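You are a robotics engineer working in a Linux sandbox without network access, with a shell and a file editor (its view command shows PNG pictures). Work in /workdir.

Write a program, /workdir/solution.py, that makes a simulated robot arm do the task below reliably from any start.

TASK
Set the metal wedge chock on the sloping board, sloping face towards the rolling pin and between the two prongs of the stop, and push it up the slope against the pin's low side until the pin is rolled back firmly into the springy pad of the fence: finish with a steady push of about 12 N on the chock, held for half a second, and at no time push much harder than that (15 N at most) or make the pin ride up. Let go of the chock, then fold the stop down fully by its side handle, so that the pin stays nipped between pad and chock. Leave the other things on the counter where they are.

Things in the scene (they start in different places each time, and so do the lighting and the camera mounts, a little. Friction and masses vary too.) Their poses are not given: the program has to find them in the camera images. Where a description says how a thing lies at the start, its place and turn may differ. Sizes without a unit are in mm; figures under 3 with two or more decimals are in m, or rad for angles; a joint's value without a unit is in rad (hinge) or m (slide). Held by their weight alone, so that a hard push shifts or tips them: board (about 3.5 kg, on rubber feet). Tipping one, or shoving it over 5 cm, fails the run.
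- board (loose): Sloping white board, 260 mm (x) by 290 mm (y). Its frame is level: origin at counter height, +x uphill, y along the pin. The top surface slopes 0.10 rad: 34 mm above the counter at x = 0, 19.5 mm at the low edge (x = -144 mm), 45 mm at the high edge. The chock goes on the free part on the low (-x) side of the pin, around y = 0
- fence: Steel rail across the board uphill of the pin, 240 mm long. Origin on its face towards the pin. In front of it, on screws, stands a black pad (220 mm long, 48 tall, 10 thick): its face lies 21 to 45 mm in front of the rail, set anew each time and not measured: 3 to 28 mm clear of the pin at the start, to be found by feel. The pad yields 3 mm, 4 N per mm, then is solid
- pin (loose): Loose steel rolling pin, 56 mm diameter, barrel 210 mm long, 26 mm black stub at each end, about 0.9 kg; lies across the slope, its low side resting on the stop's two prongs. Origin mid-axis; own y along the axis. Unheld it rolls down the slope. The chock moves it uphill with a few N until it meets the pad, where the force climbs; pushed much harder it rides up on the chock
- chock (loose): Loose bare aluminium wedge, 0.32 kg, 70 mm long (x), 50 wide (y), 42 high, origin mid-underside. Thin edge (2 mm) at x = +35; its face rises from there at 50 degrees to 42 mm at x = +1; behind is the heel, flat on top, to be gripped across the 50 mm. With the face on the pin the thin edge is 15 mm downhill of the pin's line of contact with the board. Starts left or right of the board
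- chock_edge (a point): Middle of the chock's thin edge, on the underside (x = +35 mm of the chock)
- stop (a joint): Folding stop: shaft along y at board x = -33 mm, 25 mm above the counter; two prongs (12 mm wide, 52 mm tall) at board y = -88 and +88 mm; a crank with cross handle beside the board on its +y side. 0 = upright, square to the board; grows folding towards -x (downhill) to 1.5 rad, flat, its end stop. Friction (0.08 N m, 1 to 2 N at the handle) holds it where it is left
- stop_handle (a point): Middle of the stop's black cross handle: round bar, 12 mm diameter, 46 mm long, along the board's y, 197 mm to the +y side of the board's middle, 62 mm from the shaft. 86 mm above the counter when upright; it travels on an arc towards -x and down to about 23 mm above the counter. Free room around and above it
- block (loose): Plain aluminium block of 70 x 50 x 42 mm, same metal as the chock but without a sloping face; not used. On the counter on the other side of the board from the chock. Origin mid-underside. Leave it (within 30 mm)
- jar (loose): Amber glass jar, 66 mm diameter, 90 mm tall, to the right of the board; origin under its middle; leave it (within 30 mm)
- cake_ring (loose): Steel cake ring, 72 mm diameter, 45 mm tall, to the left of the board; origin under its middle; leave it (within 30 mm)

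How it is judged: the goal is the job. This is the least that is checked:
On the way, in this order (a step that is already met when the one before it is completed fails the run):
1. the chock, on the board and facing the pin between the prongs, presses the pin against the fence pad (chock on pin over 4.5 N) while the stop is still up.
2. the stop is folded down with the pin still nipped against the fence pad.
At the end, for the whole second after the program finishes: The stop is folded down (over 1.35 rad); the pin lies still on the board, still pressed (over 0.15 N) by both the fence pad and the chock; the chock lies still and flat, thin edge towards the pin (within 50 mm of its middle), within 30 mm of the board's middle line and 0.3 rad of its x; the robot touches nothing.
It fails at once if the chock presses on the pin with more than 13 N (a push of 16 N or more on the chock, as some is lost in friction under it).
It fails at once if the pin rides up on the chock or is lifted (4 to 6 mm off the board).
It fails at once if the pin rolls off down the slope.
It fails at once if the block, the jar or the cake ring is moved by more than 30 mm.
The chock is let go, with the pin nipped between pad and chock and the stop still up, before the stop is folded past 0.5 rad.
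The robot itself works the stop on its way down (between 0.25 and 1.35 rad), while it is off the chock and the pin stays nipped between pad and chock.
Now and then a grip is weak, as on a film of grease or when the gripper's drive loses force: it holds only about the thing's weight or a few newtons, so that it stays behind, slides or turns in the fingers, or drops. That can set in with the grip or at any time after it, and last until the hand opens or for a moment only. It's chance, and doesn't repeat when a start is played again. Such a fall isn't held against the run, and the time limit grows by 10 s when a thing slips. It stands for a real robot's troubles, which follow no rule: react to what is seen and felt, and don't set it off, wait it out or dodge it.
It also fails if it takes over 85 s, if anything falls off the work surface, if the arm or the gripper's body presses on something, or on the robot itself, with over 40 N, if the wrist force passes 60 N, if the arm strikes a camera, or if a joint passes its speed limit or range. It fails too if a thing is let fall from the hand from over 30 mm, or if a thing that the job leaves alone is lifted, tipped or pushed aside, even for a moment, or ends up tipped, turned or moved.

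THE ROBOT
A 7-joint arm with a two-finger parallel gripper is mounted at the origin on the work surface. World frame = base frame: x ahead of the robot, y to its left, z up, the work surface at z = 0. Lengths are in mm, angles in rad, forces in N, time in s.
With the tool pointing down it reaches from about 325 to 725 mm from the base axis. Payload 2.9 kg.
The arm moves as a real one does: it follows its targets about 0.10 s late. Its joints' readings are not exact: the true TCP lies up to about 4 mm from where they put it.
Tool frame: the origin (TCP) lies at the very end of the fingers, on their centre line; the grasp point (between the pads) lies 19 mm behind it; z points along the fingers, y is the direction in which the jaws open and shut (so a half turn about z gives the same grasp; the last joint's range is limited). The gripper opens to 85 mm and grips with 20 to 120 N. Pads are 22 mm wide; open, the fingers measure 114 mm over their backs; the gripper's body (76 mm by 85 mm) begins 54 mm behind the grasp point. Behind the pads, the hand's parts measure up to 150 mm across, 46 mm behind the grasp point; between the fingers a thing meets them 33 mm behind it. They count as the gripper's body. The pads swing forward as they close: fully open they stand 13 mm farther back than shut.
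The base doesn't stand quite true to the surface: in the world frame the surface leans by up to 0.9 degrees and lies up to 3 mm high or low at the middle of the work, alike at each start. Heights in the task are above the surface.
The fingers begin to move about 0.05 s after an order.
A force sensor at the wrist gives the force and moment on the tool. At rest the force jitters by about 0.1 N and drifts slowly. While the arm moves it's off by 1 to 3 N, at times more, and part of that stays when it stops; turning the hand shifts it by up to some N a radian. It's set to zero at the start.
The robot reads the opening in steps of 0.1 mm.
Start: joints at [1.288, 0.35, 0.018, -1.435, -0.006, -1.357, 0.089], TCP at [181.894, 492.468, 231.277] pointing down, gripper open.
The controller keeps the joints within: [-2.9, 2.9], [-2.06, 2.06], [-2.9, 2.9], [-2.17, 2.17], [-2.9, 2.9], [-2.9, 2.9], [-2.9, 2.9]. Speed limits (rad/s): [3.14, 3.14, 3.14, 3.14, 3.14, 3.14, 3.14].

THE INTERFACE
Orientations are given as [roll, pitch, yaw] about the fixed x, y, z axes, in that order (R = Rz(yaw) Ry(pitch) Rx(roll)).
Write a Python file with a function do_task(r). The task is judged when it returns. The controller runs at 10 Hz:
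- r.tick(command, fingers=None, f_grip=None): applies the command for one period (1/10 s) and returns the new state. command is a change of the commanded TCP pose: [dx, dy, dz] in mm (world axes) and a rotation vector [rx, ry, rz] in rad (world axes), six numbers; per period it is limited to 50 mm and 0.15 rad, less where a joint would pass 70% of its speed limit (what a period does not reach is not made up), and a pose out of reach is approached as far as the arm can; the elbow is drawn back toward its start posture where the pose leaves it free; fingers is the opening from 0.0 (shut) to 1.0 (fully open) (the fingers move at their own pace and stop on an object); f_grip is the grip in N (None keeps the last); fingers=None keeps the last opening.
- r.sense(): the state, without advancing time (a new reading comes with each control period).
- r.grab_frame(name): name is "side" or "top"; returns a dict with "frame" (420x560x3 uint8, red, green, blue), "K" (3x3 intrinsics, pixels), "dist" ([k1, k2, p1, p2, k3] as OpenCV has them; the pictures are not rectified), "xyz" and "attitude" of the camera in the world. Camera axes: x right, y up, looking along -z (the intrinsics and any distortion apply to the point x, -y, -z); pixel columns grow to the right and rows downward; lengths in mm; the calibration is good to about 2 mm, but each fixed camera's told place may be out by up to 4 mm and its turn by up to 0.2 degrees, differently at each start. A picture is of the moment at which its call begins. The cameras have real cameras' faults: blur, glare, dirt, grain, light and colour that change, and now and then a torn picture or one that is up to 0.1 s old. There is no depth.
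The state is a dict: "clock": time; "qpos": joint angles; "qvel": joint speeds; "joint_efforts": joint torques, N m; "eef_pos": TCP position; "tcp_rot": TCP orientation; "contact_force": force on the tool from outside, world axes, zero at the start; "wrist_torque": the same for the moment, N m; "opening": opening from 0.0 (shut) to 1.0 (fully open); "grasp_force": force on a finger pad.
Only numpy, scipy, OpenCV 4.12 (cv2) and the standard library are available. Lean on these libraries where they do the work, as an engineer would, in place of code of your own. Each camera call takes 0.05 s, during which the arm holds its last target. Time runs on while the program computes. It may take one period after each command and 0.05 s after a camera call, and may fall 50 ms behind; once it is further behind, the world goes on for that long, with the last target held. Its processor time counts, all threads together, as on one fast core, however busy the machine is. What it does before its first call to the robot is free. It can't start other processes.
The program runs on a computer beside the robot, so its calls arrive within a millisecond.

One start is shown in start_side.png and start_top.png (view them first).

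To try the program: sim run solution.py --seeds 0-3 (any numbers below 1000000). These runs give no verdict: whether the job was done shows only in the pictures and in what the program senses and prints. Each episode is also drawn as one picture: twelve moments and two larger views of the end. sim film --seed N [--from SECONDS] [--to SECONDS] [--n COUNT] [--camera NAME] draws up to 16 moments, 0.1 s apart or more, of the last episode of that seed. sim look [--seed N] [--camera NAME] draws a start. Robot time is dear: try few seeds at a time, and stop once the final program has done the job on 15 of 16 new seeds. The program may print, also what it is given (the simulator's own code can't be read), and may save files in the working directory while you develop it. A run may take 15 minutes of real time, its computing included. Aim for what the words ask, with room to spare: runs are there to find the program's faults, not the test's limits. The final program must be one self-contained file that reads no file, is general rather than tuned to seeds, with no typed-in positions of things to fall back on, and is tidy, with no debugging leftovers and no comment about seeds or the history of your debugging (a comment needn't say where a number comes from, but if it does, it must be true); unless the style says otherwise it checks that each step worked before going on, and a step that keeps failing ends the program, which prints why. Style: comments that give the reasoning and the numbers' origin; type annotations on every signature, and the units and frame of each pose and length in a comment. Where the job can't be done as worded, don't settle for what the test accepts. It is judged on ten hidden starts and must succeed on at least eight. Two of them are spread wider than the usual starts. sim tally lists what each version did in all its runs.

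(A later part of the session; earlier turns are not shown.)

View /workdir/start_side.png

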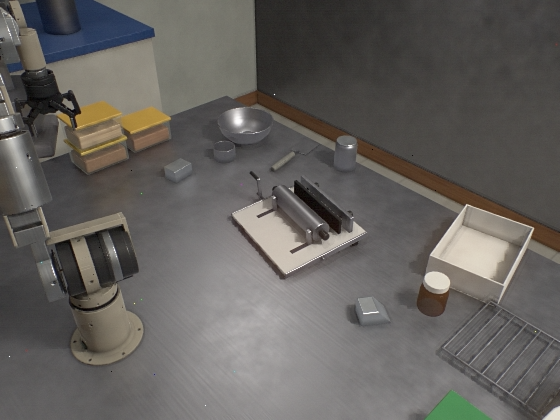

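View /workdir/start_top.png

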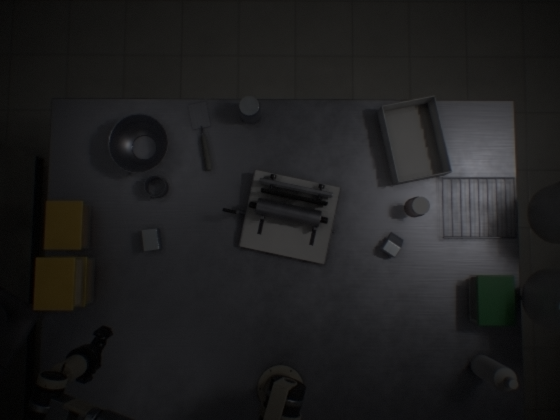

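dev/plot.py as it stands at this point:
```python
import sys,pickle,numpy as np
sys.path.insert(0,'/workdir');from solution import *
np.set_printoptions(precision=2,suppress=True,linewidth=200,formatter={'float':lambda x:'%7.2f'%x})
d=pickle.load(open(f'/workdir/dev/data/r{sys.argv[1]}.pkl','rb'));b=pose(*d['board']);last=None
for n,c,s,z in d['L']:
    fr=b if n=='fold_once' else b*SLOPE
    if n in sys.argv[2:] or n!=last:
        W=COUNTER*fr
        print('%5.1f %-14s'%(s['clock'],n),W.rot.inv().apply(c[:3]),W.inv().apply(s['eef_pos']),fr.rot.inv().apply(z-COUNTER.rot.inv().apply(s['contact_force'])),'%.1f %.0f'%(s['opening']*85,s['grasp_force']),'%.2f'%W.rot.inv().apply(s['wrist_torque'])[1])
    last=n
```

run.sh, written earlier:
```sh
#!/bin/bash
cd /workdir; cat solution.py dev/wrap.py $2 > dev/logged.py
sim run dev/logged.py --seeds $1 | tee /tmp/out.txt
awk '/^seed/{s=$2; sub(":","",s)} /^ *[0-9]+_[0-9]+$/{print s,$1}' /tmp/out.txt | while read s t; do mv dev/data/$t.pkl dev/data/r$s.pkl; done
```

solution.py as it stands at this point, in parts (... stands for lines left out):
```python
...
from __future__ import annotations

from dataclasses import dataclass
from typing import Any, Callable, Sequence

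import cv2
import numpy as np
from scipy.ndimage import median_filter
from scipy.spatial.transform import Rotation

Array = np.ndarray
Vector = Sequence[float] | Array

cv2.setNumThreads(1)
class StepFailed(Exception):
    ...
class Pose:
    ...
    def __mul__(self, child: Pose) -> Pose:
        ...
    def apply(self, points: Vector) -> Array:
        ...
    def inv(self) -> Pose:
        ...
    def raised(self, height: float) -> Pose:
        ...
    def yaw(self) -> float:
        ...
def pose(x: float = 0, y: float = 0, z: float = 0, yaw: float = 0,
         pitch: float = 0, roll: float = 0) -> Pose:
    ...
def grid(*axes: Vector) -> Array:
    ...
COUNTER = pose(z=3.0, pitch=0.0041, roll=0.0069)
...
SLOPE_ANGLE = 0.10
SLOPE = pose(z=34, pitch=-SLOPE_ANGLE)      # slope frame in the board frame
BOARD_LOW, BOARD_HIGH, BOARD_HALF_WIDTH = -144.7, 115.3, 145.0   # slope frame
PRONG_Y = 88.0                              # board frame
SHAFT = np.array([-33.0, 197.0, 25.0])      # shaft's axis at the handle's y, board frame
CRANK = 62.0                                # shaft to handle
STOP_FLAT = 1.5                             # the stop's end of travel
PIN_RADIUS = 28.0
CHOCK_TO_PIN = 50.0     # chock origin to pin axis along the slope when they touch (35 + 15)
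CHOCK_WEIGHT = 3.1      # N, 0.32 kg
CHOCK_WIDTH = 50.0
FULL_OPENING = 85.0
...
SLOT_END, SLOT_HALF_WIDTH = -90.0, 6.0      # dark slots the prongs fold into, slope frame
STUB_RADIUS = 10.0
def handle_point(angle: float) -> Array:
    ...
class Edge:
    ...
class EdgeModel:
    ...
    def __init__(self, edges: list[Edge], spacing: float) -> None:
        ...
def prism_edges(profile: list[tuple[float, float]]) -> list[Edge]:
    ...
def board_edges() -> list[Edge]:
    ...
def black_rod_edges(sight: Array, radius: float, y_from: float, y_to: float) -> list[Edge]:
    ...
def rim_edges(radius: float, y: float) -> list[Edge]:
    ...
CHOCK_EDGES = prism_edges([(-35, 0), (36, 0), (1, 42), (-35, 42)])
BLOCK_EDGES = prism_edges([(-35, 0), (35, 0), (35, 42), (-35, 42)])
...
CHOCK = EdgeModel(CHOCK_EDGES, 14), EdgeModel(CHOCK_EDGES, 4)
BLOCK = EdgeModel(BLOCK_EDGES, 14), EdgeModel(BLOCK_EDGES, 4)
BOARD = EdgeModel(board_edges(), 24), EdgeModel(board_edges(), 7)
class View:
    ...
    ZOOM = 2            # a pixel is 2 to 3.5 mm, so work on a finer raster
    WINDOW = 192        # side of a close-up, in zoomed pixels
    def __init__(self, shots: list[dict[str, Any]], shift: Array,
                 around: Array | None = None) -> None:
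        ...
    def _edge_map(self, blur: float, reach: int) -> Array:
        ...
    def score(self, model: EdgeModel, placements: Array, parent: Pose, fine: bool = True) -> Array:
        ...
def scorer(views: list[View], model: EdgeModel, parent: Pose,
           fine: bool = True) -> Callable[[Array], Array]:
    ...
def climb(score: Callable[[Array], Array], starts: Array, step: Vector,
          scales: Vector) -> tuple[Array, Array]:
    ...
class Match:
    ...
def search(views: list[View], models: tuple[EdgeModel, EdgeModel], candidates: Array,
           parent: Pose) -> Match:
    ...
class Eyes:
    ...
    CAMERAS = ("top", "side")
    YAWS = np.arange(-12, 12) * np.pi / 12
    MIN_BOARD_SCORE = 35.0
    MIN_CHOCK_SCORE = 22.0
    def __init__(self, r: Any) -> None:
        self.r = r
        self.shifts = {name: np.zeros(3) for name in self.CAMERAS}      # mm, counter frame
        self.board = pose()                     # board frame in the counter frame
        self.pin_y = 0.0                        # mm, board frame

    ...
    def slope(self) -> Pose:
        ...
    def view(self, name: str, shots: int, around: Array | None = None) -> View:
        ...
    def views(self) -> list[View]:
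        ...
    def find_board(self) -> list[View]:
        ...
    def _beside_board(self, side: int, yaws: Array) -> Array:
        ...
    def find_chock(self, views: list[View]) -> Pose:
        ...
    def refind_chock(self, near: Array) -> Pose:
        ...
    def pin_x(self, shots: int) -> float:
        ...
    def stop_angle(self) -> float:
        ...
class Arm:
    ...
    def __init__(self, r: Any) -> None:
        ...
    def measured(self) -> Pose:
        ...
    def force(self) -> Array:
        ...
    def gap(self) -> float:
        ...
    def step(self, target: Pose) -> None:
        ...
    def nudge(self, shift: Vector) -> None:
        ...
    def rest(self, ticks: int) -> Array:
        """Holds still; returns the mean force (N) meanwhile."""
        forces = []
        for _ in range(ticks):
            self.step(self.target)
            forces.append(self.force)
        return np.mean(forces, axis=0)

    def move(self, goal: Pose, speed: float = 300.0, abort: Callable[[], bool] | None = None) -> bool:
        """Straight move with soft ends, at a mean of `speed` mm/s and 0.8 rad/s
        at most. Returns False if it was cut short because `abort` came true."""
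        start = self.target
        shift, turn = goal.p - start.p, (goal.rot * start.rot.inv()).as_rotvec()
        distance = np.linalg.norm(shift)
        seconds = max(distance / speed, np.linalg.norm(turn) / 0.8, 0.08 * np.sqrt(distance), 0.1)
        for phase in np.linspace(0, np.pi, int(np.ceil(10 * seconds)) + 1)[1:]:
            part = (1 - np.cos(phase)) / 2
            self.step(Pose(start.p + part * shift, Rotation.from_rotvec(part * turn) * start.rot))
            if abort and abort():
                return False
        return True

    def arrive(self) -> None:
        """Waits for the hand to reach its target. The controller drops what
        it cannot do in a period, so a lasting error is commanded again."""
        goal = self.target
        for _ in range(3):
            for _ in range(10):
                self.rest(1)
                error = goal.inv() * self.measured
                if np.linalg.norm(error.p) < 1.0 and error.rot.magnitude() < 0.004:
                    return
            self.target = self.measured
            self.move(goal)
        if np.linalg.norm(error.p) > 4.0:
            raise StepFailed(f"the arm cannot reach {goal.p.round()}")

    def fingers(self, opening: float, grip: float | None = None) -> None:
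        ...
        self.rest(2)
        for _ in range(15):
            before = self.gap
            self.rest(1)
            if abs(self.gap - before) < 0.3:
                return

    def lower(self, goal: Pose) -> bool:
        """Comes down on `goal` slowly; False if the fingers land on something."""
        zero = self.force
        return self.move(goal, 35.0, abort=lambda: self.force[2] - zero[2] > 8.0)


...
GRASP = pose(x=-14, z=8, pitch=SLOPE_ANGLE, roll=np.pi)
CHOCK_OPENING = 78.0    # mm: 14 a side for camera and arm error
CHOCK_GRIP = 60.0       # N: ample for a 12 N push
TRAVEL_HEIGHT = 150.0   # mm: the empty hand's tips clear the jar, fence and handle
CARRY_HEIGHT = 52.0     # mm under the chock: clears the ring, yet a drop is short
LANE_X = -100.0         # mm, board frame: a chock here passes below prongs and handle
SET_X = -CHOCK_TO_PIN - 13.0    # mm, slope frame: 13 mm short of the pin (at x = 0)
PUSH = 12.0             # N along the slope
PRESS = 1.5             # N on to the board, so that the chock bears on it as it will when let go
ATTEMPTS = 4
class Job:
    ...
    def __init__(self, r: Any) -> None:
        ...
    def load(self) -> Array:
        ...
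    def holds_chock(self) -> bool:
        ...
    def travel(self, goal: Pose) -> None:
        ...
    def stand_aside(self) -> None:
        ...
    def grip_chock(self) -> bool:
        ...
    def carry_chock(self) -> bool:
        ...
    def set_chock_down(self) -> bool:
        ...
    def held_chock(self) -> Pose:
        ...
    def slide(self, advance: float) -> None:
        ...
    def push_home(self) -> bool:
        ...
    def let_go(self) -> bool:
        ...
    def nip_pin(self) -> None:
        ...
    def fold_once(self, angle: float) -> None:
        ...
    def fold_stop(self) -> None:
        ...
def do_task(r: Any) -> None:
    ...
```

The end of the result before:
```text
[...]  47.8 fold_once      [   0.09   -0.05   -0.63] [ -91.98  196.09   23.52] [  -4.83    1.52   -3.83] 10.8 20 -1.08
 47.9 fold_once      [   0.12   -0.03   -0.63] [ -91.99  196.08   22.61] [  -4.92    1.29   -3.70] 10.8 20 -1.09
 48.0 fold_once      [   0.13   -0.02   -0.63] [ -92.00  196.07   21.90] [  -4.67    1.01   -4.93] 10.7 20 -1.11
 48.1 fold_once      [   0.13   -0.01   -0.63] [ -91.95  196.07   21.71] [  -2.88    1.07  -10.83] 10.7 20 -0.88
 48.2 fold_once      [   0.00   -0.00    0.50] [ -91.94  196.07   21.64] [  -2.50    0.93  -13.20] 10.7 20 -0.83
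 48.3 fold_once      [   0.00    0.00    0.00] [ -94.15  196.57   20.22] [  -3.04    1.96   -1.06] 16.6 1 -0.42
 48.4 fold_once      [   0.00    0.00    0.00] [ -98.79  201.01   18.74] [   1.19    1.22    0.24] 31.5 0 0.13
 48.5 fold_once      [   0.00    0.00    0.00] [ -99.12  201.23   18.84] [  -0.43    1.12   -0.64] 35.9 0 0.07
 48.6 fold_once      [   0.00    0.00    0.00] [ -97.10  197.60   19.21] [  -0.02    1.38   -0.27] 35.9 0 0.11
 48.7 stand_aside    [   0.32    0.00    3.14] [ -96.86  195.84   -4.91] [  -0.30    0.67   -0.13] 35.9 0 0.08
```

```bash
cd /workdir; python3 dev/plot.py 14 push_home | awk '$1>26.7 && $1<35' | cut -c1-6,21-
```

View /workdir/pics/film_27_14.png

```text
 26.8  [   0.31   -0.01    0.00] [ -46.57   -0.45    6.72] [   5.93    0.65   -1.75] 49.1 65 1.23
 26.9  [   0.30   -0.01    0.00] [ -46.26   -0.43    6.72] [   6.19    0.72   -2.11] 49.1 65 1.21
 27.0  [   0.29   -0.01    0.01] [ -45.98   -0.41    6.72] [   6.40    0.71   -2.06] 49.1 65 1.21
 27.1  [   0.28   -0.01    0.01] [ -45.60   -0.39    6.72] [   6.01    0.70   -1.64] 49.1 65 1.20
 27.2  [   0.30   -0.01    0.00] [ -45.41   -0.38    6.72] [   6.04    0.60   -1.89] 49.1 65 1.22
 27.4  [   0.30   -0.01    0.01] [ -45.13   -0.36    6.73] [   6.02    0.77   -1.78] 49.1 65 1.21
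 27.4  [   0.30   -0.01    0.00] [ -44.81   -0.34    6.73] [   5.57    0.53   -1.73] 49.1 64 1.20
 27.6  [   0.32   -0.01    0.00] [ -44.52   -0.32    6.73] [   5.74    0.28   -1.88] 49.1 64 1.21
 27.6  [   0.31   -0.00    0.01] [ -44.22   -0.30    6.73] [   5.74    0.60   -2.09] 49.1 64 1.22
 27.8  [   0.31   -0.01    0.01] [ -43.83   -0.28    6.73] [   6.34    0.38   -1.69] 49.1 64 1.20
 27.9  [   0.28   -0.01    0.00] [ -43.62   -0.27    6.73] [   6.43    0.33   -1.89] 49.1 64 1.22
 28.0  [   0.28   -0.00    0.01] [ -43.34   -0.25    6.74] [   6.01    0.47   -1.64] 49.1 64 1.21
 28.1  [   0.30   -0.01    0.00] [ -43.03   -0.23    6.74] [   5.93    0.65   -2.02] 49.1 64 1.18
 28.2  [   0.30   -0.01    0.01] [ -42.75   -0.21    6.74] [   6.13    0.39   -1.64] 49.1 64 1.21
 28.3  [   0.29   -0.01    0.00] [ -42.47   -0.19    6.74] [   6.02    0.77   -1.84] 49.1 64 1.20
 28.4  [   0.30   -0.01    0.01] [ -42.10   -0.17    6.74] [   6.16    0.31   -1.89] 49.1 64 1.19
 28.6  [   0.29   -0.00    0.01] [ -41.92   -0.15    6.74] [   6.38    0.43   -2.12] 49.1 64 1.22
 28.6  [   0.28   -0.01    0.01] [ -41.63   -0.14    6.74] [   6.09    0.79   -2.25] 49.1 64 1.21
 28.8  [   0.30   -0.01    0.01] [ -41.31   -0.12    6.75] [   5.94    0.69   -1.77] 49.1 64 1.17
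 28.9  [   0.30   -0.01    0.00] [ -41.00   -0.09    6.75] [   5.83    0.87   -1.54] 49.1 64 1.18
 28.9  [   0.31   -0.01    0.00] [ -40.72   -0.08    6.75] [   6.10    0.78   -1.62] 49.1 64 1.19
 29.1  [   0.30   -0.01    0.00] [ -40.37   -0.05    6.75] [   5.98    0.52   -1.84] 49.1 64 1.19
 29.2  [   0.30   -0.01    0.01] [ -40.19   -0.04    6.75] [   6.00    0.67   -2.06] 49.1 64 1.21
 29.3  [   0.30   -0.01    0.01] [ -39.89   -0.04    6.75] [   6.02    0.57   -1.72] 49.1 64 1.21
 29.4  [   0.30   -0.01    0.00] [ -39.37   -0.04    6.75] [   5.52    0.29   -1.33] 49.1 64 1.11
 29.5  [   0.32   -0.00   -0.00] [ -38.93   -0.04    6.76] [   5.60    0.40   -1.07] 49.1 64 1.07
 29.6  [   0.32   -0.01   -0.01] [ -38.69   -0.04    6.75] [   5.62    0.50   -1.54] 49.1 64 1.13
 29.8  [   0.32   -0.01    0.00] [ -38.46   -0.04    6.75] [   5.72    0.40   -1.71] 49.1 64 1.17
 29.9  [   0.31   -0.01    0.00] [ -38.21   -0.03    6.75] [   5.96    0.36   -2.00] 49.1 64 1.17
 29.9  [   0.30   -0.01    0.01] [ -37.84   -0.04    6.75] [   5.77    0.43   -1.46] 49.1 64 1.15
 30.1  [   0.31   -0.01   -0.00] [ -37.46   -0.04    6.75] [   5.63    0.13   -0.98] 49.1 64 1.11
 30.1  [   0.32   -0.00   -0.01] [ -37.15   -0.04    6.75] [   5.57    0.15   -1.29] 49.1 64 1.13
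 30.2  [   0.32   -0.00   -0.00] [ -37.09   -0.04    6.75] [   6.37    0.44   -2.06] 49.1 64 1.25
 30.4  [   0.28   -0.01    0.01] [ -37.08   -0.04    6.75] [   7.33    0.37   -2.93] 49.1 64 1.35
 30.5  [   0.23   -0.01    0.02] [ -37.05   -0.03    6.75] [   8.08    0.37   -3.33] 49.1 64 1.43
 30.6  [   0.20   -0.01    0.03] [ -37.02   -0.03    6.75] [   8.28    0.03   -3.49] 49.1 64 1.46
 30.7  [   0.19   -0.00    0.03] [ -37.01   -0.03    6.75] [   8.65    0.05   -3.91] 49.1 64 1.53
 30.8  [   0.17   -0.00    0.04] [ -36.99   -0.02    6.76] [   8.83    0.14   -3.81] 49.1 64 1.57
 30.9  [   0.16   -0.00    0.03] [ -36.98   -0.01    6.76] [   9.40    0.04   -4.25] 49.1 64 1.59
 31.0  [   0.13   -0.00    0.04] [ -36.96   -0.01    6.77] [   9.49   -0.01   -4.06] 49.1 65 1.64
 31.1  [   0.13    0.00    0.04] [ -36.95   -0.01    6.78] [   9.68    0.01   -4.24] 49.1 65 1.66
 31.2  [   0.12   -0.00    0.04] [ -36.94   -0.00    6.79] [   9.79   -0.12   -4.05] 49.1 65 1.69
 31.3  [   0.11    0.00    0.04] [ -36.92    0.00    6.79] [  10.04   -0.02   -4.13] 49.1 65 1.70
 31.4  [   0.10    0.00    0.04] [ -36.90    0.01    6.80] [  10.23    0.21   -3.97] 49.1 65 1.71
 31.5  [   0.09   -0.00    0.04] [ -36.90    0.01    6.81] [  10.34    0.18   -4.37] 49.1 65 1.73
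 31.6  [   0.08   -0.00    0.04] [ -36.87    0.01    6.82] [  10.39    0.14   -4.03] 49.1 65 1.75
 31.7  [   0.08   -0.00    0.04] [ -36.87    0.01    6.83] [  10.22    0.22   -4.12] 49.1 65 1.77
 31.8  [   0.09   -0.00    0.04] [ -36.84    0.02    6.84] [  10.29    0.02   -3.59] 49.1 65 1.77
 31.9  [   0.09   -0.00    0.03] [ -36.83    0.02    6.85] [  10.45    0.22   -3.61] 49.1 65 1.80
 32.0  [   0.08   -0.00    0.03] [ -36.82    0.02    6.86] [  10.74    0.10   -3.51] 49.1 65 1.82
 32.1  [   0.06   -0.00    0.03] [ -36.82    0.03    6.86] [  10.77    0.27   -3.79] 49.1 65 1.83
 32.2  [   0.06   -0.00    0.03] [ -36.81    0.01    6.87] [  10.87    0.17   -3.46] 49.1 65 1.86
 32.3  [   0.06   -0.00    0.03] [ -36.81    0.00    6.88] [  11.02   -0.01   -3.33] 49.1 65 1.87
 32.4  [   0.05    0.00    0.03] [ -36.81    0.01    6.88] [  10.87    0.01   -3.38] 49.1 65 1.85
 32.5  [   0.06   -0.00    0.03] [ -36.81    0.01    6.89] [  10.90    0.14   -3.10] 49.1 65 1.86
 32.6  [   0.06   -0.00    0.02] [ -36.78    0.01    6.90] [  10.92    0.03   -3.39] 49.1 65 1.86
 32.7  [   0.05   -0.00    0.03] [ -36.72    0.01    6.89] [  11.15   -0.16   -3.14] 49.1 65 1.91
 32.8  [   0.04    0.00    0.02] [ -36.71    0.02    6.90] [  11.48    0.15   -3.29] 49.1 65 1.94
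 32.9  [   0.03   -0.00    0.03] [ -36.71    0.02    6.91] [  11.10   -0.01   -2.70] 49.1 65 1.88
 33.0  [   0.04    0.00    0.02] [ -36.71    0.02    6.92] [  10.57    0.13   -2.56] 49.1 65 1.89
 33.1  [   0.07   -0.00    0.02] [ -36.71    0.02    6.92] [  11.24   -0.08   -2.56] 49.1 65 1.89
 33.2  [   0.04    0.00    0.02] [ -36.71    0.02    6.93] [  11.23   -0.26   -2.68] 49.1 65 1.91
 33.3  [   0.04    0.00    0.02] [ -36.69    0.02    6.93] [  11.04   -0.02   -2.75] 49.1 65 1.89
 33.4  [   0.05    0.00    0.02] [ -36.63    0.02    6.93] [  11.18    0.17   -2.60] 49.1 65 1.91
 33.5  [   0.04   -0.00    0.02] [ -36.63    0.03    6.93] [  11.28   -0.18   -2.71] 49.1 65 1.96
 33.6  [   0.04    0.00    0.02] [ -36.62    0.03    6.93] [  11.55   -0.21   -2.91] 49.1 65 2.00
 33.7  [   0.02    0.00    0.02] [ -36.62    0.03    6.95] [  11.26    0.14   -2.30] 49.1 65 1.92
 33.8  [   0.04   -0.00    0.01] [ -36.62    0.03    6.95] [  11.35    0.28   -2.38] 49.1 65 1.94
 33.9  [   0.03   -0.00    0.01] [ -36.62    0.03    6.96] [  11.48    0.17   -2.40] 49.1 65 1.94
 34.0  [   0.03   -0.00    0.01] [ -36.60    0.03    6.96] [  10.95   -0.05   -2.36] 49.1 65 1.90
 34.1  [   0.05    0.00    0.01] [ -36.55   -0.00    6.96] [  11.44   -0.27   -2.55] 49.1 64 1.95
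 34.2  [   0.03    0.00    0.02] [ -36.55    0.00    6.95] [  11.47   -0.19   -2.58] 49.1 64 1.97
 34.3  [   0.03    0.00    0.02] [ -36.55    0.00    6.95] [  11.51   -0.25   -2.63] 49.1 64 1.95
 34.4  [   0.02    0.00    0.02] [ -36.55    0.00    6.95] [  11.00    0.09   -2.66] 49.1 64 1.94
 34.5  [   0.05   -0.00    0.02] [ -36.55    0.01    6.95] [  11.45    0.16   -2.55] 49.1 64 1.95
 34.6  [   0.03   -0.00    0.02] [ -36.55    0.01    6.95] [  11.37    0.35   -2.54] 49.1 64 1.94
 34.7  [   0.03   -0.01    0.02] [ -36.55    0.01    6.97] [  10.96    0.60   -1.91] 49.1 64 1.87
 34.8  [   0.05   -0.01    0.01] [ -36.39    0.01    7.01] [  10.86    0.46   -0.23] 49.1 64 1.87
 34.9  [   0.06   -0.01   -0.02] [ -36.39    0.01    7.01] [  10.94    0.39   -0.31] 49.1 64 1.93
```

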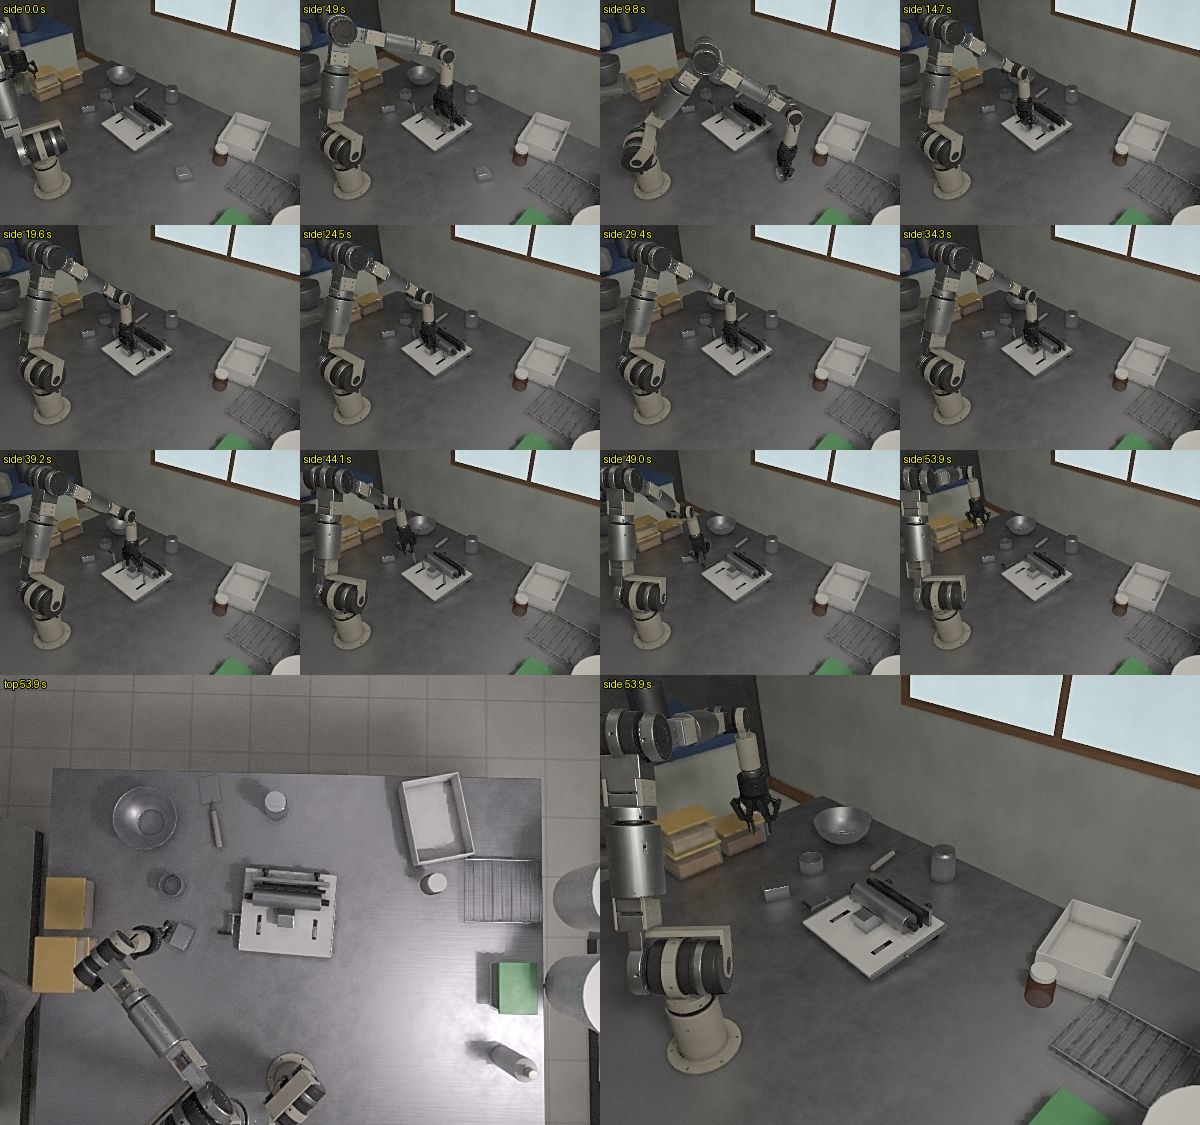

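```bash
cd /workdir; python3 - <<'E'
import sys,pickle,numpy as np
from solution import *
np.set_printoptions(suppress=True,linewidth=200,formatter={'float':lambda x:'%6.1f'%x})
d=pickle.load(open('dev/data/r14.pkl','rb'));b=pose(*d['board']);W=COUNTER*b*SLOPE
q0=None;cum=np.zeros(3)
for i,(n,c,s,z) in enumerate(d['L']):
    if 16.3<s['clock']<39.0:
        if q0 is None:q0=s['qpos'];p0=W.inv().apply(s['eef_pos']);r0=Rotation.from_euler('xyz',s['tcp_rot']);print(q0)
        else:cum+=W.rot.inv().apply(c[:3])
        t=s['clock']
        if i%6==0 or 17.5<t<18.3 or 24.2<t<25 or t>37.9:print('%.1f'%t,cum-(W.inv().apply(s['eef_pos'])-p0),W.rot.inv().apply((Rotation.from_euler('xyz',s['tcp_rot'])*r0.inv()).as_rotvec())*1000,(s['qpos']-q0)*1000,(b*SLOPE).rot.inv().apply(z-COUNTER.rot.inv().apply(s['contact_force'])))
E
```

```text
[   0.2    0.4   -0.0   -1.9    0.0   -0.8    0.2]
16.6 [  -0.0    0.0   -0.2] [  -0.1    0.2    0.0] [   4.8    3.3   -5.9    1.1    3.4    1.9   -3.0] [   0.4    0.0    1.1]
17.2 [   2.1    0.0    0.3] [  -0.3    3.6   -1.1] [  11.9    7.7  -15.6    6.9    9.7   -3.0   -7.8] [   7.6   -0.7   -9.5]
17.6 [   2.2    0.1    0.7] [  -0.4    3.8   -2.1] [  14.8    9.5  -19.7    9.6   12.2   -4.2   -9.3] [   7.0   -0.5   -6.2]
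17.7 [   1.9    0.2    0.7] [  -0.4    3.1   -2.1] [  15.6   10.1  -20.9   10.8   12.7   -4.0  -10.1] [   5.8   -0.3   -4.5]
17.8 [   1.6    0.2    0.7] [  -0.4    2.2   -1.7] [  16.2   10.9  -22.1   12.1   13.2   -3.8  -11.1] [   4.9    0.1   -3.0]
17.9 [   0.8    0.2    0.7] [  -0.2    0.4   -0.6] [  16.8   11.9  -23.1   14.3   13.3   -3.3  -12.7] [   2.7    0.1    0.7]
18.1 [  -0.2   -0.1    0.6] [   0.3   -1.4   -0.0] [  17.4   13.1  -23.9   17.0   13.9   -2.9  -13.8] [   0.4    0.3    2.7]
18.1 [  -0.2   -0.1    0.5] [   0.4   -1.8   -0.2] [  17.9   13.9  -24.8   18.3   14.5   -3.0  -14.3] [   0.8    0.2    2.6]
18.2 [  -0.0   -0.1    0.4] [   0.3   -1.3   -0.1] [  18.4   14.8  -25.7   19.8   15.0   -4.1  -15.1] [   0.7   -0.0    3.1]
18.6 [   0.6   -0.0    0.3] [  -0.0    0.4   -0.2] [  19.7   17.6  -28.2   24.1   16.6   -7.4  -16.9] [   1.5    0.1    1.5]
19.2 [   0.8    0.2    0.4] [  -0.3    1.0   -0.2] [  21.4   22.8  -32.3   32.7   18.9  -11.5  -20.2] [   4.6    0.6   -2.9]
19.9 [   0.2   -0.0    0.4] [   0.0   -0.4    0.0] [  22.4   27.2  -35.0   40.8   20.6  -13.9  -22.9] [   3.4    0.7   -1.5]
20.5 [   1.5   -0.1    0.5] [  -0.1    2.9   -0.7] [  23.0   31.3  -36.8   47.4   22.5  -19.8  -24.5] [   6.8   -0.2   -4.1]
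21.1 [   1.6   -0.0    0.7] [  -0.1    3.0   -1.0] [  23.5   33.8  -38.4   51.9   23.6  -21.9  -25.7] [   6.6   -0.1   -2.5]
21.8 [   1.5   -0.0    0.7] [  -0.2    2.7   -0.6] [  23.5   37.0  -39.5   57.7   24.0  -24.2  -27.2] [   5.3    0.3   -1.5]
22.4 [   1.5   -0.2    0.8] [  -0.4    2.5    0.2] [  23.5   40.3  -40.0   63.6   24.1  -26.8  -28.4] [   5.5    1.0   -1.1]
23.1 [   1.6   -0.5    0.7] [  -0.5    2.7    1.2] [  23.4   43.5  -40.3   69.5   24.1  -29.7  -29.4] [   5.4    0.8   -1.5]
23.8 [   1.8   -1.0    0.7] [  -0.6    2.9    2.1] [  23.4   46.7  -40.3   75.4   24.1  -32.6  -30.2] [   5.7    1.1   -1.5]
24.3 [   1.5   -1.2    0.7] [  -0.3    2.1    2.4] [  22.7   49.4  -40.2   80.5   24.2  -34.2  -31.0] [   5.4    0.5   -0.7]
24.4 [   1.4   -1.2    0.7] [  -0.2    1.8    2.2] [  22.4   49.9  -40.1   81.6   24.2  -34.5  -31.2] [   5.2   -0.1   -0.7]
24.6 [   0.5   -0.9    0.6] [   0.1    0.0    1.8] [  21.1   50.7  -40.0   83.7   24.2  -33.9  -32.0] [   3.0   -0.7    2.6]
24.6 [   0.0   -0.4    0.4] [   0.2   -1.1    0.7] [  19.7   51.2  -40.0   85.2   24.2  -33.8  -32.2] [   1.8   -0.2    3.4]
24.8 [  -0.0    0.0    0.4] [   0.1   -1.5   -0.4] [  18.6   51.9  -40.0   86.3   24.2  -33.8  -32.2] [   2.1   -0.7    3.7]
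24.9 [   0.0    0.3    0.3] [   0.0   -1.3   -1.2] [  17.8   52.6  -40.0   87.5   24.3  -34.5  -32.2] [   1.8   -0.9    3.3]
24.9 [   0.3    0.5    0.3] [  -0.1   -0.6   -1.7] [  17.0   53.3  -39.7   88.7   24.2  -35.7  -32.0] [   2.3   -0.1    2.1]
25.1 [   0.6    0.5    0.3] [  -0.0    0.4   -1.9] [  16.4   54.0  -39.1   89.7   24.1  -37.1  -32.0] [   3.2   -0.0    1.1]
25.7 [   1.8    0.4    0.4] [  -0.1    3.6   -2.6] [  14.7   56.9  -37.7   94.8   24.1  -42.3  -31.5] [   7.2    0.5   -3.0]
26.4 [   1.6    0.2    0.4] [   0.4    3.1   -3.1] [  13.2   59.3  -36.8   99.6   24.1  -44.1  -31.6] [   5.9    0.2   -2.0]
27.0 [   1.6   -0.0    0.5] [   0.8    3.0   -3.7] [  11.5   62.0  -35.7  105.0   24.2  -46.7  -31.6] [   6.4    0.7   -2.1]
27.6 [   1.7   -0.2    0.5] [   1.2    3.1   -4.2] [   9.8   64.7  -34.6  110.3   24.2  -49.2  -31.8] [   5.7    0.6   -2.1]
28.3 [   1.7   -0.3    0.5] [   1.7    3.1   -4.8] [   8.0   67.4  -33.4  115.6   24.2  -51.8  -31.9] [   6.0    0.8   -1.8]
28.9 [   1.7   -0.5    0.5] [   2.2    3.1   -5.1] [   6.2   70.0  -32.2  120.9   24.2  -54.3  -32.2] [   6.1    0.8   -1.6]
29.6 [   1.5   -0.6    0.5] [   2.1    2.7   -4.4] [   4.4   72.8  -30.8  126.5   23.1  -56.6  -32.5] [   5.6    0.5   -1.5]
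30.2 [   1.8   -0.6    0.5] [   2.2    3.4   -4.6] [   2.6   75.6  -29.4  131.8   22.5  -59.8  -32.5] [   6.4    0.4   -2.1]
30.9 [   2.9   -0.7    0.7] [   2.2    6.2   -5.2] [   1.4   77.2  -28.4  134.8   22.6  -64.0  -32.2] [   9.4    0.0   -4.2]
31.5 [   3.5   -0.7    0.9] [   2.3    7.7   -5.5] [   0.5   78.0  -27.6  136.4   22.6  -66.2  -32.1] [  10.3    0.2   -4.4]
32.1 [   3.9   -0.7    1.0] [   2.5    8.7   -5.7] [  -0.2   78.4  -27.0  137.5   22.7  -67.8  -32.1] [  10.8    0.3   -3.8]
32.7 [   4.2   -0.7    1.2] [   2.3    9.2   -5.2] [  -0.6   78.8  -26.4  138.2   22.1  -68.7  -32.1] [  11.1   -0.2   -3.1]
33.3 [   4.4   -0.7    1.3] [   2.4    9.8   -5.3] [  -1.1   79.0  -26.0  138.8   22.1  -69.6  -32.1] [  11.0   -0.0   -2.7]
33.9 [   4.5   -0.7    1.3] [   2.5   10.2   -5.4] [  -1.5   79.2  -25.6  139.3   22.1  -70.3  -32.1] [  11.5    0.2   -2.4]
34.5 [   4.7   -0.7    1.4] [   2.2   10.2   -4.8] [  -1.6   79.3  -25.3  139.4   21.5  -70.4  -32.1] [  11.5    0.2   -2.5]
35.1 [   4.8   -0.7    1.4] [   2.4   10.7   -5.0] [  -2.2   79.7  -24.9  140.3   21.6  -71.3  -32.1] [  11.4   -0.0   -2.4]
35.7 [   4.9   -0.7    1.5] [   2.4   11.0   -5.0] [  -2.4   79.8  -24.7  140.7   21.6  -71.9  -32.1] [  11.8    0.4   -2.4]
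36.5 [   4.4   -0.8    1.5] [   2.4   11.1   -5.0] [  -2.5   79.8  -24.6  140.7   21.6  -71.9  -32.1] [  11.7    0.1   -2.1]
37.1 [   3.8   -0.8    1.6] [   2.4   11.1   -5.0] [  -2.5   79.8  -24.6  140.7   21.6  -71.9  -32.1] [  11.7    0.2   -2.4]
37.7 [   3.2   -0.8    1.7] [   2.4   11.1   -5.0] [  -2.5   79.8  -24.6  140.7   21.6  -71.9  -32.1] [  11.6    0.2   -2.3]
38.0 [   2.9   -0.8    1.7] [   2.4   11.1   -5.0] [  -2.5   79.8  -24.6  140.7   21.6  -71.9  -32.1] [  11.7    0.1   -2.1]
38.3 [  -1.8   -0.8    1.4] [   3.1   -2.0    1.2] [  -2.7   79.5  -24.6  142.5   18.8  -61.1  -36.8] [  -5.3   -0.5    1.5]
38.4 [  -0.9   -0.5    1.1] [   1.9    1.0    1.6] [  -2.5   79.4  -24.6  142.8   17.8  -64.7  -36.3] [   0.6    0.5   -0.6]
38.5 [  -1.0   -0.3    1.1] [   1.3    0.8    0.8] [  -2.6   79.4  -24.6  142.8   17.1  -64.6  -35.0] [  -0.3   -0.2   -0.6]
38.6 [  -1.0   -0.2    1.1] [   0.7    0.8    0.5] [  -2.6   79.4  -24.6  142.8   16.4  -64.7  -34.2] [   0.1    0.1   -0.7]
38.9 [  -0.8   -0.1    3.0] [   0.8   -1.2   -0.6] [  -2.6   76.6  -24.6  141.5   16.0  -64.2  -33.0] [   0.3    0.0   -0.0]
```

```bash
cd /workdir; python3 - <<'E'
s=open('solution.py').read()
a=s.index('    def move(self, goal');b=s.index('    def arrive(')
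s=s[:a]+'''    def move(self, goal: Pose, speed: float = 300.0, swing: bool = False,
             abort: Callable[[], bool] | None = None) -> bool:
        """Moves with soft ends, straight or (`swing`) round the base, at a mean
        of `speed` mm/s. 300 mm/s and 0.8 rad/s peak just under the controller's
        limits per period. Returns False if `abort` came true and cut it short."""
        start = self.target
        parts = np.linspace(0, 1, 21)
        path = start.p + np.outer(parts, goal.p - start.p)
        if swing:       # even steps in the logarithm of x + iy: a gentle spiral
            spiral = np.exp(np.linspace(np.log(complex(*start.p[:2])), np.log(complex(*goal.p[:2])), 21))
            path[:, 0], path[:, 1] = spiral.real, spiral.imag
        length = 20 * np.linalg.norm(np.diff(path, axis=0), axis=1).max()
        turn = (goal.rot * start.rot.inv()).as_rotvec()
        seconds = max(length / speed, np.linalg.norm(turn) / 0.8, 0.08 * np.sqrt(length), 0.1)
        position = CubicSpline(parts, path)
        for phase in np.linspace(0, np.pi, int(np.ceil(10 * seconds)) + 1)[1:]:
            part = (1 - np.cos(phase)) / 2
            self.step(Pose(position(part), Rotation.from_rotvec(part * turn) * start.rot))
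            if abort and abort():
                return False
        return True

'''+s[b:]
s=s.replace("from scipy.ndimage","from scipy.interpolate import CubicSpline\nfrom scipy.ndimage")
s=s.replace("        self.pin_y = 0.0                        # mm, board frame\n","")
a=s.index('    def lower(self')
s=s[:a]+'''    def lower(self, goal: Array, speed: float, limit: float) -> bool:
        """Comes down to the point `goal` (mm) at `speed` mm/s. Returns False on
        meeting `limit` N first. The arm is late, so it then takes a step back."""
        zero = self.rest(3)
        count = int(np.ceil(np.linalg.norm(goal - self.target.p) / (0.1 * speed)))
        step = (goal - self.target.p) / max(count, 1)
        for _ in range(count):
            self.nudge(step)
            if self.force[2] - zero[2] > limit:
                self.nudge(-step)
                return False
        return True


# ---------------------------------------------------------------------- task

# Hand in the chock frame: pads on the heel, close to the centre of mass
# (x = -7 mm, from the profile), tips clear of the ground. It leans by the
# slope's angle so that it stands upright on the board, which is near the base.
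GRASP = pose(x=-11, z=8, pitch=SLOPE_ANGLE, roll=np.pi)
CHOCK_OPENING = 78.0    # mm: 14 a side for camera and arm error
CHOCK_GRIP = 60.0       # N: ample for a 12 N push
LIGHT_GRIP = 20.0       # N: the gripper's least
HANDLE_OPENING = 50.0   # mm: the fingers come and go without brushing the 12 mm bar

# Heights above the counter (mm).
TRAVEL_HEIGHT = 150.0   # empty hand: the tips clear jar, fence and handle
LOW_CARRY = 58.0        # chock's underside: clears the ring, yet a drop is short
HIGH_CARRY = 115.0      # chock's underside: clears pin and handle too
INNER_REACH = 340.0     # mm from the base axis, 15 more than the arm's limit

LANE_X = -100.0         # mm, board frame: a chock here passes below prongs and handle
GATE_Y = 280.0          # mm, board frame: chock and fingers pass the handle's end (220)
SET_X = -CHOCK_TO_PIN - 13.0    # mm, slope frame: 13 mm short of the pin (at x = 0)

PUSH = 12.0             # N along the slope
PRESS = 0.5             # N on to the board: the chock bears on it much as it will when let go
ATTEMPTS = 4


def nearest_to_base(route: list[Pose]) -> float:
    """Least distance (mm) from the base axis along straight legs between the poses."""
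    points = np.vstack([np.linspace(a.p, b.p, 20) for a, b in zip(route, route[1:])])
    return float(np.hypot(points[:, 0], points[:, 1]).min())


class Job:
    """The steps of the task. A step that returns False has said why, and is tried again."""

    def __init__(self, r: Any) -> None:
        self.eyes = Eyes(r)
        self.chock = self.eyes.find_chock(self.eyes.find_board())   # where it was last seen
        self.board, self.slope = self.eyes.board, self.eyes.slope
        self.pin_at_rest = self.eyes.pin_x(3)   # mm, slope frame: on the prongs
        self.pin_nipped = np.inf                # mm, slope frame: in the pad
        self.arm = Arm(r)               # after looking, when the arm has settled
        self.home = self.arm.target     # hides nothing from either camera
        self.zero = np.zeros(3)         # N: the sensor's reading with nothing on the hand

    def failed(self, reason: str) -> bool:
        print(f"{self.arm.state['clock']:.1f} s: {reason}.")
        return False

    def load(self) -> Array:
        """Force the hand puts on what it holds (N, slope frame)."""
        return self.slope.rot.inv().apply(self.zero - self.arm.force)

    def holds_chock(self) -> bool:
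        return abs(self.arm.gap - CHOCK_WIDTH) < 4.0

    def held_chock(self) -> Array:
        """The chock's origin (mm, slope frame), if it has not moved in the fingers."""
        return (self.slope.inv() * self.arm.measured * GRASP.inv()).p

    def travel(self, goal: Pose) -> None:
        """Takes the empty hand up, across, and down to `goal`."""
        arm = self.arm
        arm.move(arm.target.raised(max(0.0, TRAVEL_HEIGHT - arm.target.p[2])))
        arm.move(goal.raised(max(0.0, TRAVEL_HEIGHT - goal.p[2])), swing=True)
        arm.move(goal)

    def grip_chock(self, opening: float) -> bool:
        """Takes the chock by its heel, coming down with the fingers `opening` mm apart."""
        arm, grasp = self.arm, self.chock * GRASP
        arm.opening = opening
        self.travel(grasp.raised(36))       # open tips stand 10 mm back, so 12 mm over the heel
        arm.arrive()
        if not arm.lower(grasp.p, 20.0, 6.0):
            return self.failed("a finger came down on something")
        arm.rest(2)
        self.zero = arm.rest(4)
        arm.fingers(0.0, LIGHT_GRIP)        # gently first: the pads drag the chock to their middle
        arm.fingers(0.0, CHOCK_GRIP)
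        return self.holds_chock() or self.failed("the chock is not between the fingers")

    def carry_chock(self) -> bool:
        """Takes the chock to the board's low end: low down and round the stop,
        or over it if that way would pass too near the base."""
        x, y, _ = self.board.inv().apply(self.chock.p)
        end = self.board * pose(LANE_X, 0, LOW_CARRY, pitch=-SLOPE_ANGLE)
        route = [self.chock.raised(LOW_CARRY - self.chock.p[2]), end]
        if x > LANE_X and abs(y) > BOARD_HALF_WIDTH:
            gate = GATE_Y if y > 0 else max(y, -GATE_Y)
            route.insert(1, self.board * pose(LANE_X, gate, LOW_CARRY))
        high = nearest_to_base([waypoint * GRASP for waypoint in route]) < INNER_REACH
        if high:
            rise = HIGH_CARRY - LOW_CARRY
            route = [route[0].raised(rise), end.raised(rise), end]
        for waypoint in route:
            if not self.arm.move(waypoint * GRASP, 220.0, high, abort=lambda: not self.holds_chock()):
                return self.failed("the chock slipped out of the fingers")
        self.arm.arrive()
        return True

    def set_chock_down(self) -> bool:
        """Slants in under the pin's overhang, then feels for the board. Heights
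        are good to about 2 mm, so an earlier touch means the chock has moved."""
        arm = self.arm
        above, below = (self.slope * pose(SET_X, z=z) * GRASP for z in (6, -6))
        touched = not arm.lower(above.p, 25.0, 4.0)
        if not self.holds_chock():
            return self.failed("the chock slipped out of the fingers")
        if not touched:
            # Motion shifts the sensor's zero, so take it anew, at rest, just before the push.
            arm.rest(2)
            self.zero = arm.rest(4) + [0, 0, CHOCK_WEIGHT]
            touched = not arm.lower(below.p, 4.0, 0.6 * CHOCK_WEIGHT)
        print('touch', self.held_chock())
        if not (touched and self.holds_chock()):
            return self.failed("the board did not take the chock's weight")
        return self.held_chock()[2] < 3.0 or self.failed("the chock slid or turned in the fingers")

    def slide(self, advance: float) -> None:
        """One period of sliding the chock `advance` mm up the slope, giving
        way sideways and keeping it on the board. Downwards the arm is about
        10 N/mm stiff, and late; 0.025 mm/N a period does not ring."""
        _, sideways, upward = self.load()
        give = np.clip(0.025 * np.array([-sideways, -upward - PRESS]), -0.2, 0.2)
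        self.arm.nudge(self.slope.rot.apply([advance, *give]))

    def hand_outruns_pin(self, shots: int) -> bool:
        """True if the hand is nearer the pin than the chock allows. The fingers
        would meet the pin at 22 mm too near; a sound grip reads within about 5."""
        lag = self.held_chock()[0] + CHOCK_TO_PIN - self.eyes.pin_x(shots)
        self.lag = lag
        return lag > 8.0

    def push_home(self) -> bool:
        """Pushes until the force has stood at PUSH for 0.7 s. Along the push
        the arm is a spring of about 2 N/mm, so advancing by 0.1 mm per N still
        wanting closes in on the force within 2 s, without overshoot."""
        steady = 0
        for tick in range(220):
            forward, _, upward = self.load()
            # While the hand bears the chock, the friction under it is gone and
            # the whole push would reach the pin: ask for less until it is down.
            wanted = PUSH - max(0.0, upward - 1.0)
            steady = steady + 1 if abs(forward - PUSH) < 0.8 and abs(upward + PRESS) < 2.5 else 0
            if steady > 7:
                print('lag', self.lag, self.load())
                return True
            self.slide(float(np.clip(0.1 * (wanted - forward), -0.4, 0.7)))
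            looking = tick % 5 == 4 and steady == 0
            if not self.holds_chock() or (looking and self.hand_outruns_pin(1) and self.hand_outruns_pin(3)):
                return self.failed("the chock slid back in the fingers")
        return self.failed("the push did not settle")

    def let_go(self) -> bool:
        """Eases off, so that the pad does not kick the chock back, opens the
        hand, and checks that the pin stays in the pad (it is about 1 mm in)."""
        self.pin_nipped = self.eyes.pin_x(4)
        for _ in range(16):
            if self.load()[0] < 6.0:
                break
            self.slide(-0.5)
        self.arm.fingers(CHOCK_OPENING, LIGHT_GRIP)
        pin = self.eyes.pin_x(4)
        print('pin', self.pin_at_rest, self.pin_nipped, pin)
        if pin < self.pin_at_rest + 1.5:    # the pad is at least 3 mm from there
            return self.failed("the pin has not left the prongs")
        return pin > self.pin_nipped - 0.8 or self.failed("the pin came back out of the pad")

    def nip_pin(self) -> None:
        """Fetches the chock and pushes it home, starting afresh from wherever a slip leaves it."""
        opening, in_place = CHOCK_OPENING, False
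        for _ in range(ATTEMPTS):
            if (self.grip_chock(opening) and (in_place or self.carry_chock() and self.set_chock_down())
                    and self.push_home() and self.let_go()):
                return
            # Whatever failed, the chock is by now out of the hand or on the ground.
            last = self.arm.measured.p
            self.arm.fingers(FULL_OPENING, LIGHT_GRIP)
            self.travel(self.home)
            self.chock = self.eyes.refind_chock(last)
            seen = self.slope.inv() * self.chock
            print('refound', seen.p, seen.yaw)
            opening = FULL_OPENING
            in_place = seen.p[0] > LANE_X and abs(seen.p[1]) < 18 and abs(seen.yaw) < 0.3
            if in_place:        # no need to lift it: the shutting pads will square it up
                self.chock = self.slope * pose(*seen.p)
        raise StepFailed(f"the pin is not nipped after {ATTEMPTS} tries")

    def lead_handle_down(self, angle: float) -> bool:
        """Takes the handle at `angle` (rad) and leads it along its arc to the end stop."""
        arm = self.arm
        # Aim a little ahead on the arc: shutting off centre then folds the
        # stop, and does not force it the other way.
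        angle = min(angle + 0.05, STOP_FLAT - 0.1)
        handle = self.board * pose(*handle_point(angle))
        # Lean the wrist towards the middle of the arm's reach. The tips go 14 mm
        # past the bar, which rolls some 7 mm towards them on the way down.
        lean = np.clip((520 - np.hypot(*handle.p[:2])) / 1000, -0.2, 0.15)
        grasp = handle * pose(pitch=lean) * pose(z=-14, yaw=np.pi / 2, roll=np.pi)
        arm.opening = HANDLE_OPENING
        self.travel(grasp.raised(28))
        arm.arrive()
        if not arm.lower(grasp.p, 20.0, 6.0):
            return self.failed("a finger came down on the handle")
        zero = arm.rest(3)
        arm.fingers(0.0, LIGHT_GRIP)
        while angle < STOP_FLAT + 0.2:
            if not 8.0 < arm.gap < 16.0:
                return self.failed("the handle is not between the fingers")
            force = self.board.rot.inv().apply(arm.force - zero)
            forward = np.cross(handle_point(angle) - SHAFT, [0, 1, 0]) / CRANK
            # The hinge and the bar turning in the pads resist with about 5 N.
            near_end = angle > STOP_FLAT - 0.2
            if -force @ forward > (10.0 if near_end else 20.0):
                print('fold end', angle, (self.board.inv() * arm.measured).p)
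                return near_end or self.failed("the stop is stuck")
            # Give way to any force across the arc: the shaft is only known to a few mm.
            give = np.clip(0.05 * (force - (force @ forward) * forward), -0.6, 0.6)
            turn = 0.012 if near_end else 0.04
            arm.nudge(self.board.rot.apply(handle_point(angle + turn) - handle_point(angle) + give))
            angle += turn
        return self.failed("the end stop was not felt")

    def fold_stop(self) -> None:
        """Folds the stop until it is seen flat, and checks that the pin has stayed put."""
        angle = 0.0
        for _ in range(ATTEMPTS):
            felt_end = self.lead_handle_down(angle)
            self.arm.nudge([0, 0, 1.0])
            self.arm.fingers(HANDLE_OPENING)
            self.travel(self.home)
            angle = self.eyes.stop_angle()
            pin = self.eyes.pin_x(4)
            print('stop', angle, 'pin', pin)
            if pin < self.pin_nipped - 2.0:
                raise StepFailed("the pin has come back out of the pad")
            if angle > STOP_FLAT - (0.12 if felt_end else 0.05):    # the eye is good to 0.06
                return
        raise StepFailed(f"the stop is not flat after {ATTEMPTS} tries")


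def do_task(r: Any) -> None:
    try:
        job = Job(r)
        job.nip_pin()
        job.fold_stop()
    except StepFailed as failure:
        print(f"Stopped: {failure}.")
    else:
        print("Done: the pin is nipped and the stop is folded.")
'''
open('solution.py','w').write(s)
E
sed -i "s/fold_once/lead_handle_down/" dev/plot.py
cat > dev/summ.py <<'E'
import sys,pickle,numpy as np
sys.path.insert(0,'/workdir');from solution import *
# force traces: push (green), upward (blue), side (grey); hand x (red)
ims=[]
for sd in sys.argv[1:]:
    d=pickle.load(open(f'/workdir/dev/data/r{sd}.pkl','rb'));b=pose(*d['board']);fr=b*SLOPE;W=COUNTER*fr
    R=[(s['clock'],*fr.rot.inv().apply(z-COUNTER.rot.inv().apply(s['contact_force'])),W.inv().apply(s['eef_pos'])[0]) for n,c,s,z in d['L'] if n in('push_home','let_go')]
    if not R:continue
    R=np.array(R);im=np.full((260,900,3),255,np.uint8);X=lambda t:(t-R[0,0])*50+10;Y=lambda f:170-f*10
    for f in(-5,0,5,12,15):cv2.line(im,(0,Y(f)),(900,Y(f)),(200,200,200))
    for k,col in((1,(0,150,0)),(2,(150,150,150)),(3,(255,0,0))):cv2.polylines(im,[np.c_[X(R[:,0]),Y(R[:,k])].astype(np.int32)],False,col,1,16)
    cv2.polylines(im,[np.c_[X(R[:,0]),250-(R[:,4]+80)*4].astype(np.int32)],False,(0,0,255),1,16)
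    cv2.putText(im,'%s max %.1f'%(sd,R[:,1].max()),(10,15),0,.5,(0,0,0));ims.append(im)
if len(ims)%2:ims.append(ims[0]*0)
cv2.imwrite('/tmp/f.png',np.vstack([np.hstack(ims[i:i+2]) for i in range(0,len(ims),2)]))
E
dev/run.sh 0-3; python3 dev/summ.py 0 1 2 3
```

View /tmp/f.png

```text
seed 0: ran (45.73 s, 1.43 s of it while the program computed)
  peaks (forces smoothed over 0.04 s; joint_speed as a share of its limit): {'wrist_N': 15.21, 'joint_speed': 0.29}
  printed:
    touch [-62.3470954    0.18932112   1.00953911]
    lag 0.9584787255436513 [11.76124764  0.30070035 -1.75242041]
    pin 1.5 10.44 10.690000000000001
    fold end 1.6300000000000008 [-95.94319709 195.8101374    4.28577755]
    stop 1.4600000000000002 pin 9.56
    Done: the pin is nipped and the stop is folded.
    1799218759922_5911
seed 1: ran (74.76 s, 1.76 s of it while the program computed)
  peaks (forces smoothed over 0.04 s; joint_speed as a share of its limit): {'wrist_N': 19.53, 'joint_speed': 0.42}
  printed:
    touch [-6.24273263e+01 -8.45370340e-03  1.66395184e+00]
    lag 0.2962811536136698 [11.75511243  0.5537474  -1.47191343]
    pin 5.0 26.439999999999998 25.88
    fold end 1.3780000000000006 [-90.26001331 196.58247368  16.65585091]
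    stop 1.3600000000000003 pin 25.310000000000002
    fold end 1.436 [-90.78721353 196.97878748  15.07723233]
    stop 1.3600000000000003 pin 25.310000000000002
    fold end 1.448 [-90.69551297 197.01187122  14.84698509]
    stop 1.3600000000000003 pin 25.37
    fold end 1.448 [-90.69346873 197.01145398  14.84638725]
    stop 1.3600000000000003 pin 25.310000000000002
    Stopped: the stop is not flat after 4 tries.
    1799218794587_5117
seed 2: ran (57.48 s, 1.38 s of it while the program computed)
  peaks (forces smoothed over 0.04 s; joint_speed as a share of its limit): {'wrist_N': 33.01, 'joint_speed': 0.28}
  printed:
    touch [-6.29220619e+01  2.87490311e-03  1.01017797e+00]
    lag -1.1456324530388606 [11.69544118  0.65939974 -1.57145824]
    pin 2.31 16.94 16.56
    41.6 s: the end stop was not felt.
    stop 1.4400000000000002 pin 16.25
    fold end 1.4 [-101.39883116  197.0711361    13.08166764]
    stop 1.4600000000000002 pin 16.25
    Done: the pin is nipped and the stop is folded.
    1799218770367_6360
seed 3: ran (50.96 s, 1.31 s of it while the program computed)
  peaks (forces smoothed over 0.04 s; joint_speed as a share of its limit): {'wrist_N': 16.36, 'joint_speed': 0.36}
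  printed:
    touch [-63.175881    -2.0584376    0.39221381]
    lag 0.880237356589209 [11.53979804 -1.08870632 -0.78266493]
    pin 0.69 27.25 27.060000000000002
    fold end 1.5580000000000007 [-94.67847416 196.99740571   6.61063211]
    stop 1.4400000000000002 pin 25.5
    Done: the pin is nipped and the stop is folded.
    1799218763190_4860
seed 0 drawn, picture: /workdir/pics/film_31_0.png
seed 1 drawn, picture: /workdir/pics/film_31_1.png
seed 2 drawn, picture: /workdir/pics/film_31_2.png
seed 3 drawn, picture: /workdir/pics/film_31_3.png
4 run
```

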